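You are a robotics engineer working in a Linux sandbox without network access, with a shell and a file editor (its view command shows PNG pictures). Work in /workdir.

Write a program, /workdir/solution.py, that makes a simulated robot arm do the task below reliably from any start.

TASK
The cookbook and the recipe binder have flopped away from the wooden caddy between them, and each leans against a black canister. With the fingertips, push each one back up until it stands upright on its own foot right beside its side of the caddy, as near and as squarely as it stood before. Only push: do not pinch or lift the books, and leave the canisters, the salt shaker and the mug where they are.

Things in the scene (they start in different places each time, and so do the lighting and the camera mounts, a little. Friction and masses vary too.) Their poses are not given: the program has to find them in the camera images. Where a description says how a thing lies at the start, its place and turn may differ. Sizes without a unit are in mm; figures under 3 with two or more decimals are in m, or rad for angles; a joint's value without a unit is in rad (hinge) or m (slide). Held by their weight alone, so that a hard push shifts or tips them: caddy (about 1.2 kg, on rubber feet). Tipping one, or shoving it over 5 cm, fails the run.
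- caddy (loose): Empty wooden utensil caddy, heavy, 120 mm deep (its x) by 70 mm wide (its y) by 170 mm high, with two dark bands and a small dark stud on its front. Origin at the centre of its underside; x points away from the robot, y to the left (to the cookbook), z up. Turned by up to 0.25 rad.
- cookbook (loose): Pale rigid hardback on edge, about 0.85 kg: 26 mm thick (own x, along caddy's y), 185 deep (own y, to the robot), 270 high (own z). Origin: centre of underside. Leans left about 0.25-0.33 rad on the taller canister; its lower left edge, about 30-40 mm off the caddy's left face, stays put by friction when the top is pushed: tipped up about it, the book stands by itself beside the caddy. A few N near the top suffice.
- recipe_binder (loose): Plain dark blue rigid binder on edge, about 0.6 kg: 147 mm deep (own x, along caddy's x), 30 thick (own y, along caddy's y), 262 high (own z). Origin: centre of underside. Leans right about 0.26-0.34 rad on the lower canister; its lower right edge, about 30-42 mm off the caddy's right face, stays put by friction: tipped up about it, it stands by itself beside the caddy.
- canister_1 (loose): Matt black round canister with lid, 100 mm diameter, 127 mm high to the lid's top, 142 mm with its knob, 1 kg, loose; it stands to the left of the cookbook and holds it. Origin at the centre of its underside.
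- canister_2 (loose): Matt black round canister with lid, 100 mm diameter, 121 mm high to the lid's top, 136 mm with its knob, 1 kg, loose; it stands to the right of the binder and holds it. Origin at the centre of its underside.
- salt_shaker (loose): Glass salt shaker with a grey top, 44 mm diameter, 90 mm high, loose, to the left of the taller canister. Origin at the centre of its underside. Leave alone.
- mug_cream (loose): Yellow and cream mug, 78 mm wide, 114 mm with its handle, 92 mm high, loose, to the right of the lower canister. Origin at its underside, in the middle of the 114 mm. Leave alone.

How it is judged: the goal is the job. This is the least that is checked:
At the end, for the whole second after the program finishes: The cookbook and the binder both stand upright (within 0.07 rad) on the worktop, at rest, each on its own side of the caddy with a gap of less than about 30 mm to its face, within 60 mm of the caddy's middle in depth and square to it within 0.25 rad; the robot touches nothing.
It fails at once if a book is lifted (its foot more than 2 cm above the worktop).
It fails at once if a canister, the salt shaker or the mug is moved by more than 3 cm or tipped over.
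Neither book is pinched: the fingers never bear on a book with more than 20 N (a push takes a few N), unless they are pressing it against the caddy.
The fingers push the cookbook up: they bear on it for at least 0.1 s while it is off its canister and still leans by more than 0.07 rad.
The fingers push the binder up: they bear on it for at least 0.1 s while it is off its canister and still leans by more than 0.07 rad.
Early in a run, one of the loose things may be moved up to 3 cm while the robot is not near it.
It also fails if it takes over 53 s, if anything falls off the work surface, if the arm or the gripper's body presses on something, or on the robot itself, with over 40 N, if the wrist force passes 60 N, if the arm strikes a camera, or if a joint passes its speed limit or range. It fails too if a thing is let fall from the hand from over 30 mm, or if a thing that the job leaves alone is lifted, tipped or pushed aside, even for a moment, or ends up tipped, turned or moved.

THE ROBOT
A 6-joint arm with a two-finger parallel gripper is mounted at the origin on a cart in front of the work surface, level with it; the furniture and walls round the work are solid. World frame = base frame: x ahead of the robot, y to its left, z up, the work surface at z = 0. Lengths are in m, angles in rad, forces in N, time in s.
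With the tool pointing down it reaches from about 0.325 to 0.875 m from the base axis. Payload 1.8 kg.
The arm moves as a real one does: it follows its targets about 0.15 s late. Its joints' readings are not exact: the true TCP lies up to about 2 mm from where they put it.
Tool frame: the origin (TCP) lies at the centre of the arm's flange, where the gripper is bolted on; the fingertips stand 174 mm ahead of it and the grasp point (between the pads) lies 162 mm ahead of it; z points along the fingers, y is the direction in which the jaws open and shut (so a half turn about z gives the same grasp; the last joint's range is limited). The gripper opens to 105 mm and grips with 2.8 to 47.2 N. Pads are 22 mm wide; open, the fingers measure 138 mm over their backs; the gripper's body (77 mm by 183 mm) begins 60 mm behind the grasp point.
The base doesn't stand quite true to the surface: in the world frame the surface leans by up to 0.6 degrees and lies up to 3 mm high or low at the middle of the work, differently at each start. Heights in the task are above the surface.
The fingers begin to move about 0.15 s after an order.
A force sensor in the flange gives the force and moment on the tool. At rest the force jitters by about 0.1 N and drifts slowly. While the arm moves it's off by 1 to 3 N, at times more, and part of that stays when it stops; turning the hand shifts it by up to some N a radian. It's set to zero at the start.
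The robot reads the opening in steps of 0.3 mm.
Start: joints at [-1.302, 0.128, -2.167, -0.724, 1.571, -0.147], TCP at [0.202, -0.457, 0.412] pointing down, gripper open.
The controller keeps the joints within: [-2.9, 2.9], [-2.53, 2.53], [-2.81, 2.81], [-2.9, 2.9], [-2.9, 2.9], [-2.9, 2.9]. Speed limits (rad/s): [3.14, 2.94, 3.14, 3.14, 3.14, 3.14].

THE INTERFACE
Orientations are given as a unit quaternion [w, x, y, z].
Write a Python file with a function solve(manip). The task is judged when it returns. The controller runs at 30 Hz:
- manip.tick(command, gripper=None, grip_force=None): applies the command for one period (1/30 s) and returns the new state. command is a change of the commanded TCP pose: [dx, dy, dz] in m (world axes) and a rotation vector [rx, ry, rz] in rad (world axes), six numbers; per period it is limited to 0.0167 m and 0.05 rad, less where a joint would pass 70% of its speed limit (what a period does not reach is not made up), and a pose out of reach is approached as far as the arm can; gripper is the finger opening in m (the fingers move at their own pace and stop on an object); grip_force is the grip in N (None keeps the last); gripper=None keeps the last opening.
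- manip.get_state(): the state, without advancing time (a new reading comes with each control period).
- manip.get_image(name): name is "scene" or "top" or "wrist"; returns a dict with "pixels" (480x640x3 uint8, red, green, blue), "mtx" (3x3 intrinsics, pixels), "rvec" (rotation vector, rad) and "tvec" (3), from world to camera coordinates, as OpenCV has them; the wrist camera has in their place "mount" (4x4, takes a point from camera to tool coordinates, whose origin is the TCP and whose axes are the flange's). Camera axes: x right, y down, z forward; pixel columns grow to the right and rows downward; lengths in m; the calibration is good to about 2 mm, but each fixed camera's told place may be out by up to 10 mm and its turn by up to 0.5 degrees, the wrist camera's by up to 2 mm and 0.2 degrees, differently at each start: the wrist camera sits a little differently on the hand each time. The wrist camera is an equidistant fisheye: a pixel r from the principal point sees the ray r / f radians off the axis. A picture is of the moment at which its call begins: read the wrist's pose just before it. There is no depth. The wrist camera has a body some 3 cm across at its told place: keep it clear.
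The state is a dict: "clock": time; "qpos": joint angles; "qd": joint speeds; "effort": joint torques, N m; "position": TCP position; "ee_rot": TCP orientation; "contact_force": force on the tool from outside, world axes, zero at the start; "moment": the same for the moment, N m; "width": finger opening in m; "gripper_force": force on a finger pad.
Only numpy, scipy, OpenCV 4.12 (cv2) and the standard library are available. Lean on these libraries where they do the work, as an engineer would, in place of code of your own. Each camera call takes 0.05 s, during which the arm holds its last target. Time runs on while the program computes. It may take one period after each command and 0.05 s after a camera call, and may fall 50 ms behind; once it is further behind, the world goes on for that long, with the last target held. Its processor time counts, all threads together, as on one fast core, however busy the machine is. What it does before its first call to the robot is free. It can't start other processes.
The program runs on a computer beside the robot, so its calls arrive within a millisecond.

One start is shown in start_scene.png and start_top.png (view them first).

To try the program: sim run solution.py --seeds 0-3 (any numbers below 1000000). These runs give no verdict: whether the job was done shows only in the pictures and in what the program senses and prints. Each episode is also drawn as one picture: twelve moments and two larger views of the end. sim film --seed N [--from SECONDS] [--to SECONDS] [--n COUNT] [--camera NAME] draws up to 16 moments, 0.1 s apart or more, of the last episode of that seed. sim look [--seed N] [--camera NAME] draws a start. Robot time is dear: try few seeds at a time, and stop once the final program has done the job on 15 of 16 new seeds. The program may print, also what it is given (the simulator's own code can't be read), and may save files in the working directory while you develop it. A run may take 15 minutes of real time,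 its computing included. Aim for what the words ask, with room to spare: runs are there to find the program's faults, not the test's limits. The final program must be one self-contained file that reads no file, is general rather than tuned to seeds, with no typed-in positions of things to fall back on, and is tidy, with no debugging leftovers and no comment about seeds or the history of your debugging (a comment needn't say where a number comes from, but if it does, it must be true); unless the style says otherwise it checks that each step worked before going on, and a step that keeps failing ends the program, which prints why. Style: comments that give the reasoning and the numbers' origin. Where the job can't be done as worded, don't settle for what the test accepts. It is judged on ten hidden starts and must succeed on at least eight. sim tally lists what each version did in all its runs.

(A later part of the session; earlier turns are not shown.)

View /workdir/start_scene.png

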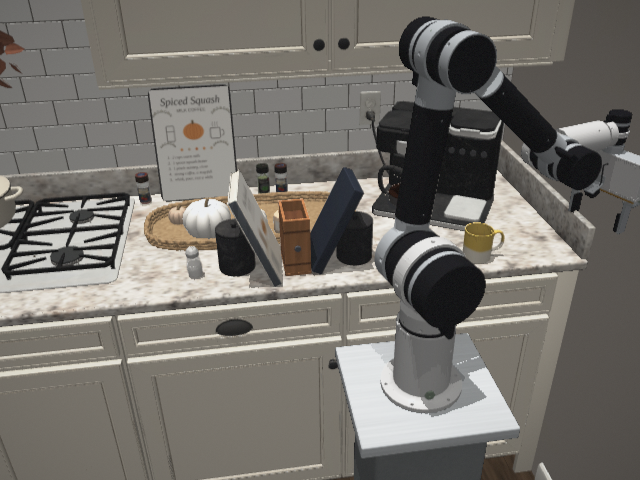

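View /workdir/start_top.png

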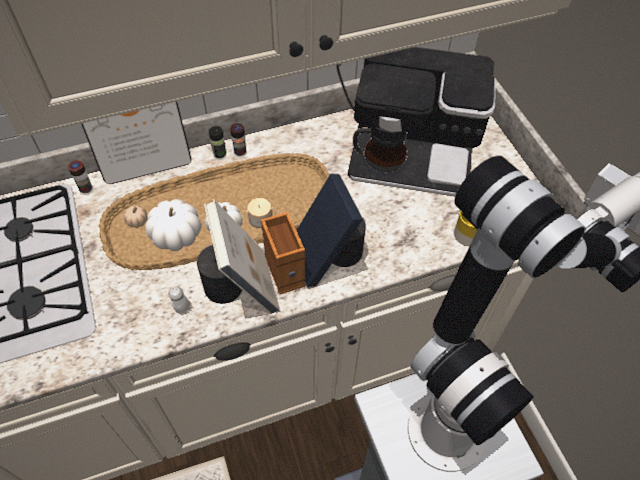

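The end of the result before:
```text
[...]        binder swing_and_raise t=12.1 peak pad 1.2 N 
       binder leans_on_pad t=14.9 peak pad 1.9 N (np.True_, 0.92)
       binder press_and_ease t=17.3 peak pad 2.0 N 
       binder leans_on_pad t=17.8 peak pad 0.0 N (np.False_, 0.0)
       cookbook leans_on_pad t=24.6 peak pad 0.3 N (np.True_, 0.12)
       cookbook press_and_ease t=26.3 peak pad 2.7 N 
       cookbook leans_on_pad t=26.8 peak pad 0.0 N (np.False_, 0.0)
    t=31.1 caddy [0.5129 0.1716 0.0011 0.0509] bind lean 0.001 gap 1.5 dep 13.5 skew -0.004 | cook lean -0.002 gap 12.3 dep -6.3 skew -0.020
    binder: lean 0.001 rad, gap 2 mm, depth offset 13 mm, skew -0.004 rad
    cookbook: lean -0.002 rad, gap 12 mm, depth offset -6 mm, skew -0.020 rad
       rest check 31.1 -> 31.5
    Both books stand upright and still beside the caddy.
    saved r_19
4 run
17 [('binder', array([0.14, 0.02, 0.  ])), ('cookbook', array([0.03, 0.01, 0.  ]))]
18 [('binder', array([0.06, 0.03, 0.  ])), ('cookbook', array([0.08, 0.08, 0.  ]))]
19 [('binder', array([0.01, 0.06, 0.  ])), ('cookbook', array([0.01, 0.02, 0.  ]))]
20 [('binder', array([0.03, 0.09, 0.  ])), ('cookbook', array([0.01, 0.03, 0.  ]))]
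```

```bash
cd /workdir; cat > exp5.py <<'E'

_init=Push.__init__
def _i(self,*a):
    _init(self,*a); self.on_both_feet=False; self.along=0.0
Push.__init__=_i
E
cat solution.py exp5.py devtail.py > dev.py; sim run dev.py --seeds 18 | grep -v drawn
```

```bash
cd /workdir; cat -n solution.py | sed -n '1,135p;225,330p'
```

```bash
cd /workdir; cat -n solution.py | sed -n '330,$p'
```

```text
seed 18: ran (43.49 s, 1.21 s of it while the program computed)
  peaks (forces smoothed over 0.04 s; joint_speed as a share of its limit): {'wrist_N': 3.44, 'joint_speed': 0.36}
  printed:
    t=5.6 caddy [0.5114 0.1578 0.0016 0.1272] bind lean 0.435 gap -2.8 dep 5.7 skew 0.008 | cook lean 0.317 gap 8.7 dep 5.1 skew 0.005
       binder leans_on_pad t=12.9 peak pad 2.5 N (np.True_, 1.18)
       binder press_and_ease t=14.2 peak pad 2.6 N 
       binder leans_on_pad t=14.7 peak pad 0.5 N (np.True_, 0.22)
    The binder is caught on the caddy's feet; trying again.
       binder swing_and_raise t=21.7 peak pad 1.5 N 
       binder leans_on_pad t=24.8 peak pad 2.1 N (np.True_, 1.06)
       binder press_and_ease t=27.9 peak pad 2.2 N 
       binder leans_on_pad t=28.4 peak pad 0.0 N (np.False_, 0.0)
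       cookbook leans_on_pad t=35.2 peak pad 0.3 N (np.True_, 0.16)
       cookbook press_and_ease t=36.9 peak pad 0.5 N 
       cookbook leans_on_pad t=37.4 peak pad 0.0 N (np.False_, 0.0)
    t=41.8 caddy [0.5113 0.1576 0.002  0.1253] bind lean -0.001 gap 4.7 dep 6.1 skew 0.001 | cook lean -0.001 gap 10.3 dep 5.0 skew 0.012
    binder: lean -0.001 rad, gap 5 mm, depth offset 6 mm, skew 0.001 rad
    cookbook: lean -0.001 rad, gap 10 mm, depth offset 5 mm, skew 0.012 rad
       rest check 41.8 -> 42.1
    Both books stand upright and still beside the caddy.
    saved r_21
1 run
```

```text
     1	"""Stand the leaning cookbook and binder back up beside the caddy.
     2	
     3	1. The top camera finds the caddy roughly.
     4	2. Two wrist pictures, from left and right, give the poses of the caddy and the
     5	   books: boxes of the stated sizes are fitted to the edges in the pictures.
     6	3. The hand comes down over a book with its jaws held well apart.  The pad of
     7	   the outer fingertip pushes the book's top edge along its arc about the foot;
     8	   the other finger stays clear, so the book is never gripped.  Past its balance
     9	   point the book drops onto its foot, and the pad steadies it.
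    10	4. The pad's force tells whether the book stands unaided.  At the end the wrist
    11	   camera checks that both books are upright, in place and still.
    12	
    13	A leaning book's foot has often slid in against the caddy.  Pushed straight up,
    14	such a book lands on the caddy's rubber feet, which stick out a little, and falls
    15	back when let go.  The class Push says how it is got off them.
    16	"""
    17	import functools
    18	import itertools
    19	from dataclasses import dataclass
    20	
    21	import cv2
    22	import numpy as np
    23	from scipy.optimize import least_squares
    24	from scipy.spatial.transform import Rotation
    25	
    26	
    27	@dataclass(frozen=True)
    28	class Thing:
    29	    name: str
    30	    size: tuple     # depth, thickness, height, from the task
    31	    side: int       # +1 left of the caddy, -1 right of it
    32	    blunt: float    # how far inside the sharp box its rounded edges appear
    33	
    34	
    35	CADDY = Thing("caddy", (0.120, 0.070, 0.170), 0, 0.0005)
    36	COOKBOOK = Thing("cookbook", (0.185, 0.026, 0.270), +1, 0.0005)
    37	BINDER = Thing("binder", (0.147, 0.030, 0.262), -1, 0.0012)
    38	BOOKS = (BINDER, COOKBOOK)      # the arm arrives from the right, so binder first
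    39	
    40	# A pose is [x, y, z, yaw, lean].  A book's origin is the middle of the outer
    41	# foot edge that it tips about, and its lean is positive away from the caddy.
    42	# The caddy's origin is the centre of its underside.
    43	X, Y, Z, YAW, LEAN = range(5)
    44	UP = np.array([0.0, 0.0, 1.0])
    45	
    46	RATE = 30                   # control periods per second
    47	FINGER_LENGTH = 0.174       # flange to fingertips
    48	POINT_DOWN = Rotation.from_euler("x", np.pi)    # with the camera on the far side
    49	
    50	# Peak speeds, about 60% of the controller's limits so that no step is clipped.
    51	SPEED, TURN_SPEED = 0.32, 0.9
    52	# Rises in wrist force (N) that stop a move.  A push takes 1 to 2 N and the sensor
    53	# errs by about 3 N in motion; turning the hand on the way can add 10 N.
    54	PUSH_GUARD, TRAVEL_GUARD = 10.0, 25.0
    55	PAD_TOUCH = 0.02            # the pad reads 0 when free, 0.05 or more with a book on it
    56	
    57	OVERLAP = 0.017             # the top edge meets the pad this far from its tip
    58	CLEARANCE = 0.014           # from each finger to the book on the way down
    59	HOVER = 0.065               # fingertips' rise from the push height to clear the books
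    60	PUSH_PITCH = 0.2            # keeps the hand back from the things behind the books
    61	PUSH_SPEED = 0.25           # rad/s at most, so that the book is not thrown
    62	EASE_SPEED = 0.014          # m/s at most; set down this slowly, a book hardly rocks
    63	# The books balance at a lean of thickness / height, about 0.1 rad.  Stopping at
    64	# 0.035 rad is well past that, and leaves the pad 9 mm short of the standing book.
    65	STOP_LEAN = 0.035
    66	
    67	# The caddy's rubber feet are about 50 mm before and behind its middle and stick
    68	# out about 2 mm.  A book is safe from them with 2 mm more for the fit's error.
    69	FOOT_SPACING, FOOT_CLEAR = 0.05, 0.004
    70	# For the first go and the second: the swing in rad (0.1 would put the book 11 mm
    71	# off the caddy at the far rubber foot) and how far its top is pressed past upright.
    72	FREEING = ((0.10, 0.005), (0.14, 0.009))
    73	
    74	UPRIGHT = 0.05              # the task allows 0.07 rad; the fit is good to about 0.01
    75	MIN_SUPPORT = 0.42          # right fits score 0.5 to 0.7, bare worktop about 0.3
    76	MAX_ROUNDS = 3
    77	DEADLINE = 34.0             # s; a push and its check take up to 19 of the 53 s
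    78	
    79	
    80	class Failure(Exception):
    81	    """The job cannot go on; the message says why."""
    82	
    83	
    84	class Blocked(Failure):
    85	    """A move was stopped by its force guard."""
    86	
    87	
    88	# ---------------------------------------------------------------- geometry
    89	
    90	def axes_of(thing, pose):
    91	    turn = np.stack([pose[..., YAW], -thing.side * pose[..., LEAN]], -1)
    92	    return Rotation.from_euler("ZX", turn).as_matrix()
    93	
    94	
    95	def centre_of(thing):
    96	    return np.array([0.0, -thing.side * thing.size[1] / 2, thing.size[2] / 2])
    97	
    98	
    99	def to_world(thing, pose, points):
   100	    """Points (n, 3) of the thing in the world, for one pose or a stack of poses."""
   101	    return points @ np.swapaxes(axes_of(thing, pose), -1, -2) + pose[..., None, :3]
   102	
   103	
   104	def solid_of(thing, pose):
   105	    """The thing as a box: centre, axes, half sizes."""
   106	    axes = axes_of(thing, pose)
   107	    return pose[:3] + axes @ centre_of(thing), axes, np.array(thing.size) / 2
   108	
   109	
   110	def top_edge(book, pose, along=0.0):
   111	    """The point of the book's outer top edge `along` behind its middle."""
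   112	    return pose[:3] + axes_of(book, pose) @ (along, 0.0, book.size[2])
   113	
   114	
   115	def placement(book, pose, caddy):
   116	    """The gap to the caddy that the book has once upright, its offset in depth, its skew."""
   117	    depth, across, _ = (pose[:3] - caddy[:3]) @ axes_of(CADDY, caddy)
   118	    return book.side * across - book.size[1] - CADDY.size[1] / 2, depth, pose[YAW] - caddy[YAW]
   119	
   120	
   121	def landmarks(thing, pose):
   122	    """Both ends of the top and the origin: points by which to compare poses."""
   123	    depth, _, height = thing.size
   124	    return to_world(thing, pose, np.array([[-depth / 2, 0, height], [depth / 2, 0, height], [0, 0, 0]]))
   125	
   126	
   127	def solids_besides(thing, scene):
   128	    return [solid_of(other, pose) for other, pose in scene.items() if other is not thing]
   129	
   130	
   131	@functools.cache
   132	def edge_samples(thing, spacing):
   133	    """Points on the 12 edges, with the edge's direction and its two faces' normals."""
   134	    half = np.array(thing.size) / 2 - thing.blunt
   135	    rows = []
   225	        # Take the strongest peak, favouring near ones; a parabola gives its sub-pixel place.
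   226	        shifts = np.arange(-reach, reach + 1)
   227	        left, mid, right = step[:, :-2], step[:, 1:-1], step[:, 2:]
   228	        merit = (mid >= left) * (mid > right) * mid * np.exp(-(shifts / reach) ** 2)
   229	        pick = np.arange(len(uv)), merit.argmax(1)
   230	        left, mid, right = left[pick], mid[pick], right[pick]
   231	        vertex = 0.5 * (right - left) / np.maximum(2 * mid - left - right, 1e-6)
   232	        shift = shifts[pick[1]] + np.clip(vertex, -0.5, 0.5)
   233	        weight = (merit[pick] > 0) * mid / (mid + 1.5)
   234	        return points, uv + shift[:, None] * normal, normal, weight, shift
   235	
   236	
   237	def spot_caddy(top):
   238	    """Rough caddy pose: the reddest caddy-sized patch with less red on both sides."""
   239	    cell = 0.004
   240	    # The part of the worktop within the arm's reach, at the caddy's half height.
   241	    x, y = np.meshgrid(np.arange(0.25, 0.95, cell), np.arange(-0.7, 0.7, cell), indexing="ij")
   242	    uv = top.project(np.dstack([x, y, np.full_like(x, CADDY.size[2] / 2)]))
   243	    rgb = sample(top.pixels, uv).astype(np.float32)
   244	    red = (rgb[..., 0] - rgb[..., 1]) / (rgb[..., 0] + rgb[..., 1] + 40)   # 40 mutes dark noise
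   245	    # Seen aslant the caddy covers about 17 by 41 cells; the wide window adds the books.
   246	    score = 2 * cv2.blur(red, (17, 41)) - cv2.blur(red, (45, 41))
   247	    best = np.unravel_index(score.argmax(), score.shape)
   248	    return np.array([x[best], y[best], 0.0, 0.0, 0.0])
   249	
   250	
   251	def outline_contrast(thing, poses, views, others):
   252	    """Coarse score of many poses at once: contrast across the outline, blurred."""
   253	    # Poses of like lean show the same edges, running much the same way.
   254	    band = np.round(poses[:, LEAN] / 0.12)
   255	    total = np.zeros(len(poses))
   256	    for view in views:
   257	        blurred = cv2.GaussianBlur(view.tone, (0, 0), 2.0)
   258	        for group in (band == b for b in np.unique(band)):
   259	            points, _, _, normal = view.visible_edges(thing, np.median(poses[group], 0), 0.03, others)
   260	            uv = view.project(to_world(thing, poses[group], points))
   261	            step = sample(blurred, uv + 2.5 * normal) - sample(blurred, uv - 2.5 * normal)
   262	            contrast = np.linalg.norm(step, axis=-1)
   263	            total[group] += (contrast / (contrast + 2.0)).mean(1)   # no one edge may dominate
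   264	    return total
   265	
   266	
   267	def support(thing, pose, views, others):
   268	    """0 to 1: how much of the outline lies within about 2 pixels of a clear edge."""
   269	    matches = [view.match_edges(thing, pose, others, 3) for view in views]
   270	    return np.concatenate([weight * np.exp(-shift ** 2 / 8) for *_, weight, shift in matches]).mean()
   271	
   272	
   273	def refine(thing, pose, views, others):
   274	    """Pull the model's edges onto the pictures', searching ever nearer, until at rest."""
   275	    floor = pose[Z]
   276	
   277	    def residuals(p, matches):
   278	        # The caddy does not lean and sets the worktop's height; the books keep that height.
   279	        rows = [[p[Z] / 0.001, p[LEAN]] if thing is CADDY else [(p[Z] - floor) / 0.00003]]
   280	        for view, (points, found, normal, weight, _) in zip(views, matches):
   281	            rows.append(weight * ((view.project(to_world(thing, p, points)) - found) * normal).sum(1))
   282	        return np.concatenate(rows)
   283	
   284	    for reach in (7, 5) + 6 * (3,):
   285	        matches = [view.match_edges(thing, pose, others, reach) for view in views]
   286	        before = landmarks(thing, pose)
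   287	        pose = least_squares(residuals, pose, args=(matches,), loss="soft_l1", f_scale=0.7,
   288	                             x_scale=(1, 1, 1, 10, 5), ftol=1e-3, max_nfev=8).x
   289	        if reach == 3 and np.abs(landmarks(thing, pose) - before).max() < 0.0002:
   290	            break
   291	    return pose
   292	
   293	
   294	def locate(thing, candidates, views, others):
   295	    """Refine the four best distinct candidates; return the best supported pose."""
   296	    score = outline_contrast(thing, candidates, views, others)
   297	    marks = landmarks(thing, candidates)
   298	    fits = []
   299	    for _ in range(4):
   300	        best = score.argmax()
   301	        fits.append(refine(thing, candidates[best], views, others))
   302	        score[np.abs(marks - marks[best]).max((1, 2)) < 0.012] = 0
   303	    return max(fits, key=lambda pose: support(thing, pose, views, others))
   304	
   305	
   306	def grid(*ranges):
   307	    return [axis.ravel() for axis in np.meshgrid(*ranges)]
   308	
   309	
   310	def span(half, step):
   311	    return step * np.arange(-round(half / step), round(half / step) + 1)
   312	
   313	
   314	def caddy_candidates(guess, reach, turn):
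   315	    dx, dy, dyaw = grid(span(reach, 0.005), span(reach, 0.005), span(turn, 0.06))
   316	    return guess + np.c_[dx, dy, 0 * dx, dyaw, 0 * dx]
   317	
   318	
   319	def book_candidates(book, caddy):
   320	    """Poses beside the caddy, from upright to leaning about 0.6 rad.
   321	
   322	    That is wider than the task's range: a foot can slide in against the caddy,
   323	    and the book then leans further.
   324	    """
   325	    depth, foot, head, dyaw = grid(span(0.036, 0.009), np.arange(0.061, 0.095, 0.008),
   326	                                   np.arange(0.055, 0.22, 0.004), span(0.08, 0.04))
   327	    lean = np.arcsin((head - foot) / book.size[2])
   328	    place = to_world(CADDY, caddy, np.c_[depth, book.side * foot, 0 * foot])
   329	    return np.c_[place, caddy[YAW] + dyaw, lean][lean > -0.03]
   330
```

```text
   330	
   331	
   332	def locate_book(book, caddy, views):
   333	    """Find a book beside the caddy.
   334	
   335	    Shadows, print and the covers' thickness give edges a few millimetres from
   336	    the true ones, so the fit is restarted with its foot, then its top, shifted.
   337	    """
   338	    others = [solid_of(CADDY, caddy)]
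   339	    fits = [locate(book, book_candidates(book, caddy), views, others)]
   340	    outward = book.side * axes_of(CADDY, caddy)[:, 1]
   341	    for foot, head in ((0.006, 0), (-0.006, 0), (0, 0.003), (0, -0.003)):
   342	        start = fits[0] + np.r_[foot * outward, 0, (head - foot) / book.size[2]]
   343	        fits.append(refine(book, start, views, others))
   344	    return max(fits, key=lambda pose: support(book, pose, views, others))
   345	
   346	
   347	def fit_scene(views, caddy, search):
   348	    """Poses of the caddy and both books, or None if the pictures don't bear them out.
   349	
   350	    With `search` the caddy is looked for far enough from the given pose to cover
   351	    the top camera's error plus a 3 cm move.  Without, that pose is only refined,
   352	    which is safer once upright books hide part of the caddy.
   353	    """
   354	    if search:
   355	        caddy = locate(CADDY, caddy_candidates(caddy, 0.05, 0.12), views, [])
   356	    scene = {CADDY: caddy}
   357	    for book in BOOKS:
   358	        scene[book] = locate_book(book, caddy, views)
   359	    for thing in scene:
   360	        others = solids_besides(thing, scene)
   361	        scene[thing] = refine(thing, scene[thing], views, others)
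   362	        if support(thing, scene[thing], views, others) < MIN_SUPPORT:
   363	            return None
   364	    return scene
   365	
   366	
   367	# ------------------------------------------------------------------ motion
   368	
   369	class Arm:
   370	    """Smooth, force-guarded moves; keeps track of the commanded flange pose."""
   371	
   372	    def __init__(self, manip):
   373	        self.manip = manip
   374	        self.opening = None
   375	        self.pad_log = []       # the pad's force in every period so far
   376	        self.sync()
   377	
   378	    def sync(self):
   379	        state = self.manip.get_state()
   380	        self.position = np.array(state["position"])
   381	        self.rotation = Rotation.from_quat(state["ee_rot"], scalar_first=True)
   382	
   383	    def clock(self):
   384	        return self.manip.get_state()["clock"]
   385	
   386	    def tick(self, command):
   387	        state = self.manip.tick(command, gripper=self.opening)
   388	        self.pad_log.append(state["gripper_force"])
   389	        return state
   390	
   391	    def wait(self, seconds):
   392	        for _ in range(round(seconds * RATE)):
   393	            self.tick(np.zeros(6))
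   394	
   395	    def follow(self, path, seconds, guard=PUSH_GUARD):
   396	        """Run along path(0..1) -> (position, rotation) with cosine easing."""
   397	        baseline = self.manip.get_state()["contact_force"]
   398	        steps = int(np.ceil(seconds * RATE))
   399	        for i in range(1, steps + 1):
   400	            position, rotation = path((1 - np.cos(np.pi * i / steps)) / 2)
   401	            turn = (rotation * self.rotation.inv()).as_rotvec()
   402	            state = self.tick(np.r_[position - self.position, turn])
   403	            self.position, self.rotation = position, rotation
   404	            force = np.linalg.norm(state["contact_force"] - baseline)
   405	            if force > guard:
   406	                raise Blocked(f"the hand met {force:.0f} N at {np.round(position, 3)}")
   407	
   408	    def move(self, position, rotation=None, speed=SPEED, guard=PUSH_GUARD):
   409	        """Move the flange in a straight line."""
   410	        start, facing = self.position, self.rotation
   411	        turn = np.zeros(3) if rotation is None else (rotation * facing.inv()).as_rotvec()
   412	        # Cosine easing peaks at pi / 2 times the mean speed.
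   413	        seconds = np.pi / 2 * max(np.linalg.norm(position - start) / speed,
   414	                                  np.linalg.norm(turn) / TURN_SPEED, 0.2)
   415	        self.follow(lambda u: (start + u * (position - start), Rotation.from_rotvec(u * turn) * facing),
   416	                    seconds, guard)
   417	
   418	    def go(self, position, rotation):
   419	        """Move through free space, come to rest and check the arrival."""
   420	        for _ in range(2):
   421	            self.move(position, rotation, guard=TRAVEL_GUARD)
   422	            self.wait(0.35)     # the arm runs 0.15 s behind its targets
   423	            self.sync()
   424	            if (np.linalg.norm(self.position - position) < 0.005
   425	                    and (self.rotation * rotation.inv()).magnitude() < 0.02):
   426	                return
   427	        raise Failure(f"the arm cannot reach {np.round(position, 3)}")
   428	
   429	    def look(self):
   430	        state = self.manip.get_state()
   431	        return View(self.manip.get_image("wrist"), state)
   432	
   433	
   434	class Push:
   435	    """Tips one book up with the pad of the outer fingertip.
   436	
   437	    Left to drop onto its foot, a book rocks for many seconds.  So the pad follows
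   438	    it, tips it a little past upright until it rests on the pad, and eases it back.
   439	
   440	    A book that would land on both of the caddy's rubber feet can't be levered
   441	    off them, for the caddy rocks first.  From one foot it slips off at under 2 N.
   442	    So while such a book still leans, the pad draws the front of its top edge
   443	    towards the robot, which swings the far end of its foot out.  Tipping it past
   444	    upright then presses it against the caddy's rim, which levers the near end out
   445	    as well and leaves the book square.
   446	    """
   447	
   448	    def __init__(self, arm, book, scene):
   449	        self.arm, self.book, self.pose, self.caddy = arm, book, scene[book], scene[CADDY]
   450	        self.outward = book.side * axes_of(CADDY, self.caddy)[:, 1]
   451	        self.rotation = Rotation.from_euler("ZY", [self.caddy[YAW], -PUSH_PITCH]) * POINT_DOWN
   452	        # The slanted book's width down to the fingertips, and room on both sides.
   453	        lean = self.pose[LEAN]
   454	        self.opening = book.size[1] / np.cos(lean) + OVERLAP * np.tan(lean) + 2 * CLEARANCE
   455	        # One pad's width from the front end, so the pad stays on the edge when drawn.
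   456	        self.front = 0.022 - book.size[0] / 2
   457	        gap, _, skew = placement(book, self.pose, self.caddy)
   458	        self.on_one_foot = gap - FOOT_SPACING * abs(skew) < FOOT_CLEAR
   459	        self.on_both_feet = gap + FOOT_SPACING * abs(skew) < FOOT_CLEAR
   460	        self.along = self.front if self.on_both_feet else 0.0
   461	
   462	    def flange(self, pose):
   463	        """Where the flange is when the outer pad touches the book in this pose."""
   464	        return (top_edge(self.book, pose, self.along) - OVERLAP * UP
   465	                - self.outward * self.opening / 2 - self.rotation.apply([0, 0, FINGER_LENGTH]))
   466	
   467	    def entry(self):
   468	        """Where the flange is with the leaning book midway between the fingers."""
   469	        return self.flange(self.pose) + CLEARANCE * self.outward
   470	
   471	    def against_caddy(self, lean, swing=0.0):
   472	        """The book's pose with its foot at the caddy's front corner and its far end swung out."""
   473	        depth = placement(self.book, self.pose, self.caddy)[1]
   474	        across = (CADDY.size[1] / 2 + self.book.size[1] * np.cos(lean)
   475	                  + swing * (CADDY.size[0] / 2 + depth))
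   476	        place = to_world(CADDY, self.caddy, np.array([[depth, self.book.side * across, 0.0]]))[0]
   477	        return np.r_[place, self.caddy[YAW] + self.book.side * swing, lean]
   478	
   479	    def guide(self, start, end, seconds=None):
   480	        """Keep the pad on the top edge while the book goes from one pose to another."""
   481	        seconds = seconds or np.pi / 2 * max(abs(end[LEAN] - start[LEAN]), 0.08) / PUSH_SPEED
   482	        self.arm.follow(lambda u: (self.flange(start + u * (end - start)), self.rotation), seconds)
   483	
   484	    def slide(self, pose, along):
   485	        """Shift the pad along the top edge; near upright the book barely bears on it."""
   486	        if along != self.along:
   487	            self.along = along
   488	            self.arm.move(self.flange(pose), speed=0.09)
   489	
   490	    def leans_on_pad(self):
   491	        """Let the book settle, then take the median force: a rocking book only taps the pad."""
   492	        self.arm.wait(0.5)
   493	        return np.median(self.arm.pad_log[-7:]) > PAD_TOUCH
   494	
   495	    def approach(self, views):
   496	        """Hover over the book and take a close look; False if it has been moved."""
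   497	        self.arm.opening = self.opening
   498	        self.arm.go(self.entry() + HOVER * UP, self.rotation)
   499	        book, close, others = self.book, [self.arm.look()], [solid_of(CADDY, self.caddy)]
   500	        self.pose = refine(book, self.pose, views + close, others)
   501	        # One view alone can mislead, so a fresh search of it must fit clearly better.
   502	        rival = locate(book, book_candidates(book, self.caddy), close, others)
   503	        shift = np.linalg.norm(top_edge(book, rival) - top_edge(book, self.pose))
   504	        gain = support(book, rival, close, others) - support(book, self.pose, close, others)
   505	        return shift < CLEARANCE / 2 or gain < 0.12
   506	
   507	    def swing_and_raise(self, start, swing):
   508	        """From a foot against the caddy, swing the far end out and tip the book up."""
   509	        # The swing works best at full lean, where the pad has most grip and leverage.
   510	        # It brings the book's middle nearer the canister, so the book is eased up too.
   511	        eased = start - 0.025 * np.eye(5)[LEAN]
   512	        swung = self.against_caddy(eased[LEAN] - 0.3 * swing, swing)
   513	        raised = self.against_caddy(STOP_LEAN, swing)
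   514	        self.guide(start, eased)
   515	        self.guide(eased, swung, 0.9)
   516	        self.guide(swung, raised)
   517	        return raised
   518	
   519	    def press_and_ease(self, raised, upright, depth):
   520	        """Press the middle of the top edge `depth` past upright, then let it back slowly."""
   521	        self.slide(raised, 0.0)
   522	        # The edge rises as the book tips inwards; 3 mm up keeps the pad from bearing down.
   523	        level = self.flange(upright) + 0.003 * UP
   524	        for extra in (0.0, 0.004):      # further only if the book is not yet resting on the pad
   525	            self.arm.move(level - (depth + extra) * self.outward, speed=0.025)
   526	            if self.leans_on_pad():
   527	                break
   528	        self.arm.move(self.flange(raised), speed=EASE_SPEED)
   529	
   530	    def stand(self):
   531	        """Bring the book up until it stands clear of the pad; False if it will not."""
   532	        self.arm.move(self.entry(), self.rotation, speed=0.13)
   533	        self.arm.move(self.flange(self.pose), speed=0.05)
   534	        (swing, depth), (wider, deeper) = FREEING
   535	        if self.on_both_feet:
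   536	            raised = self.swing_and_raise(self.pose, swing)
   537	        else:
   538	            raised = np.r_[self.pose[:LEAN], STOP_LEAN]
   539	            self.guide(self.pose, raised)
   540	        flat = self.against_caddy(0.0)
   541	        self.press_and_ease(raised, flat if self.on_one_foot else np.r_[self.pose[:LEAN], 0.0], depth)
   542	        if not self.leans_on_pad():
   543	            return True
   544	        if self.arm.clock() > DEADLINE:
   545	            return False
   546	
   547	        # Still caught, so its foot is against the caddy.  Lower it nearly onto the
   548	        # canister's rim (about 0.125 m high) and go again.
   549	        print(f"The {self.book.name} is caught on the caddy's feet; trying again.")
   550	        gap = max(0.0, placement(self.book, self.pose, self.caddy)[0])
   551	        lowered = self.against_caddy(np.arctan(np.tan(self.pose[LEAN]) + gap / 0.125))
   552	        raised = self.against_caddy(STOP_LEAN)
   553	        self.slide(raised, self.front)
   554	        self.guide(raised, lowered)
   555	        self.press_and_ease(self.swing_and_raise(lowered, wider), flat, deeper)
   556	        return not self.leans_on_pad()
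   557	
   558	    def withdraw(self, standing):
   559	        """Leave upwards; a book that leans on the pad is first let down onto its canister."""
   560	        self.arm.move(self.arm.position + CLEARANCE / 2 * self.outward, guard=TRAVEL_GUARD)
   561	        if not standing and self.leans_on_pad():
   562	            self.arm.move(self.entry(), speed=0.06, guard=TRAVEL_GUARD)
   563	        self.arm.move(self.arm.position + HOVER * UP, speed=0.18, guard=TRAVEL_GUARD)
   564	
   565	    def run(self, views):
   566	        """One whole push; True if the pad felt the book and then left it standing."""
   567	        name = self.book.name
   568	        if not self.approach(views):
   569	            print(f"The {name} is no longer where it was measured.")
   570	            return False
   571	        begun = len(self.arm.pad_log)
   572	        try:
   573	            standing = self.stand()
   574	            trouble = None if standing else "it would not stand without the finger"
   575	        except Blocked as blocked:
   576	            standing, trouble = False, blocked
   577	        if standing and max(self.arm.pad_log[begun:]) < PAD_TOUCH:
   578	            trouble = "the finger never felt it"
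   579	        self.withdraw(standing)
   580	        if trouble:
   581	            print(f"Pushing the {name} failed: {trouble}.")
   582	        return not trouble
   583	
   584	
   585	# --------------------------------------------------------------------- job
   586	
   587	def survey(arm, caddy, first_side, search):
   588	    """Measure the scene from both sides; returns the poses and the two views."""
   589	    for _ in range(2):
   590	        views = []
   591	        for side in (first_side, -first_side):
   592	            # From here, above and in front, both books fit in the picture above
   593	            # the fingers, and the canisters hide none of the edges in sight.  The
   594	            # 0.02 makes up for the camera sitting to the right of the flange.
   595	            place = to_world(CADDY, caddy, np.array([[-0.225, 0.11 * side + 0.02, 0.55]]))[0]
   596	            arm.go(place, Rotation.from_euler("ZXY", [caddy[YAW], -0.25 * side, -0.48]) * POINT_DOWN)
   597	            views.append(arm.look())
   598	        scene = fit_scene(views, caddy, search)
   599	        if scene:
   600	            return scene, views
   601	        first_side, search = -first_side, True
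   602	    raise Failure("cannot make out the caddy and both books in the wrist pictures")
   603	
   604	
   605	def check_result(scene):
   606	    """Print how the books stand; fail if either is outside the task's limits."""
   607	    for book in BOOKS:
   608	        lean = scene[book][LEAN]
   609	        gap, depth, skew = placement(book, scene[book], scene[CADDY])
   610	        print(f"{book.name}: lean {lean:.3f} rad, gap {1000 * gap:.0f} mm, "
   611	              f"depth offset {1000 * depth:.0f} mm, skew {skew:.3f} rad")
   612	        if abs(lean) > UPRIGHT or gap > 0.03 or abs(depth) > 0.06 or abs(skew) > 0.25:
   613	            raise Failure(f"the {book.name} does not stand upright, close and square beside the caddy")
   614	
   615	
   616	def wait_for_rest(arm, scene):
   617	    """Watch the tops of the books until they keep still."""
   618	    while True:
   619	        views = []
   620	        for _ in range(4):      # four pictures span one rocking period, about 0.35 s
   621	            views.append(arm.look())
   622	            arm.wait(1 / RATE)
   623	        moving = []
   624	        for book in BOOKS:
   625	            others = solids_besides(book, scene)
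   626	            tops = [top_edge(book, refine(book, scene[book], [view], others)) for view in views]
   627	            if np.ptp(tops, axis=0).max() > 0.001:
   628	                moving.append(book.name)
   629	        if not moving:
   630	            return
   631	        if arm.clock() > 51.0:
   632	            raise Failure(f"the {moving[0]} is still rocking")
   633	
   634	
   635	def stand_books_up(manip):
   636	    arm = Arm(manip)
   637	    top = View(manip.get_image("top"))
   638	    caddy = locate(CADDY, caddy_candidates(spot_caddy(top), 0.06, 0.3), [top], [])
   639	    if support(CADDY, caddy, [top], []) < MIN_SUPPORT:
   640	        raise Failure("cannot find the caddy in the top picture")
   641	
   642	    # Up first, so that the fingertips travel above the height of the books.
   643	    arm.move(arm.position + 0.08 * UP, guard=TRAVEL_GUARD)
   644	    scene, views = survey(arm, caddy, first_side=-1, search=True)
   645	
   646	    for _ in range(MAX_ROUNDS):
   647	        leaning = [book for book in BOOKS if scene[book][LEAN] > UPRIGHT]
   648	        if not leaning:
   649	            break
   650	        for book in leaning:
   651	            if arm.clock() > DEADLINE:
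   652	                raise Failure(f"the {book.name} still leans and there is no time for another push")
   653	            worked = Push(arm, book, scene).run(views)
   654	            if not worked:
   655	                break
   656	        # After a mishap anything may have moved, the caddy too.
   657	        scene, views = survey(arm, scene[CADDY], first_side=book.side, search=not worked)
   658	    check_result(scene)
   659	    wait_for_rest(arm, scene)
   660	
   661	
   662	def solve(manip):
   663	    try:
   664	        stand_books_up(manip)
   665	        print("Both books stand upright and still beside the caddy.")
   666	    except Failure as failure:
   667	        print(f"Stopped: {failure}.")
```

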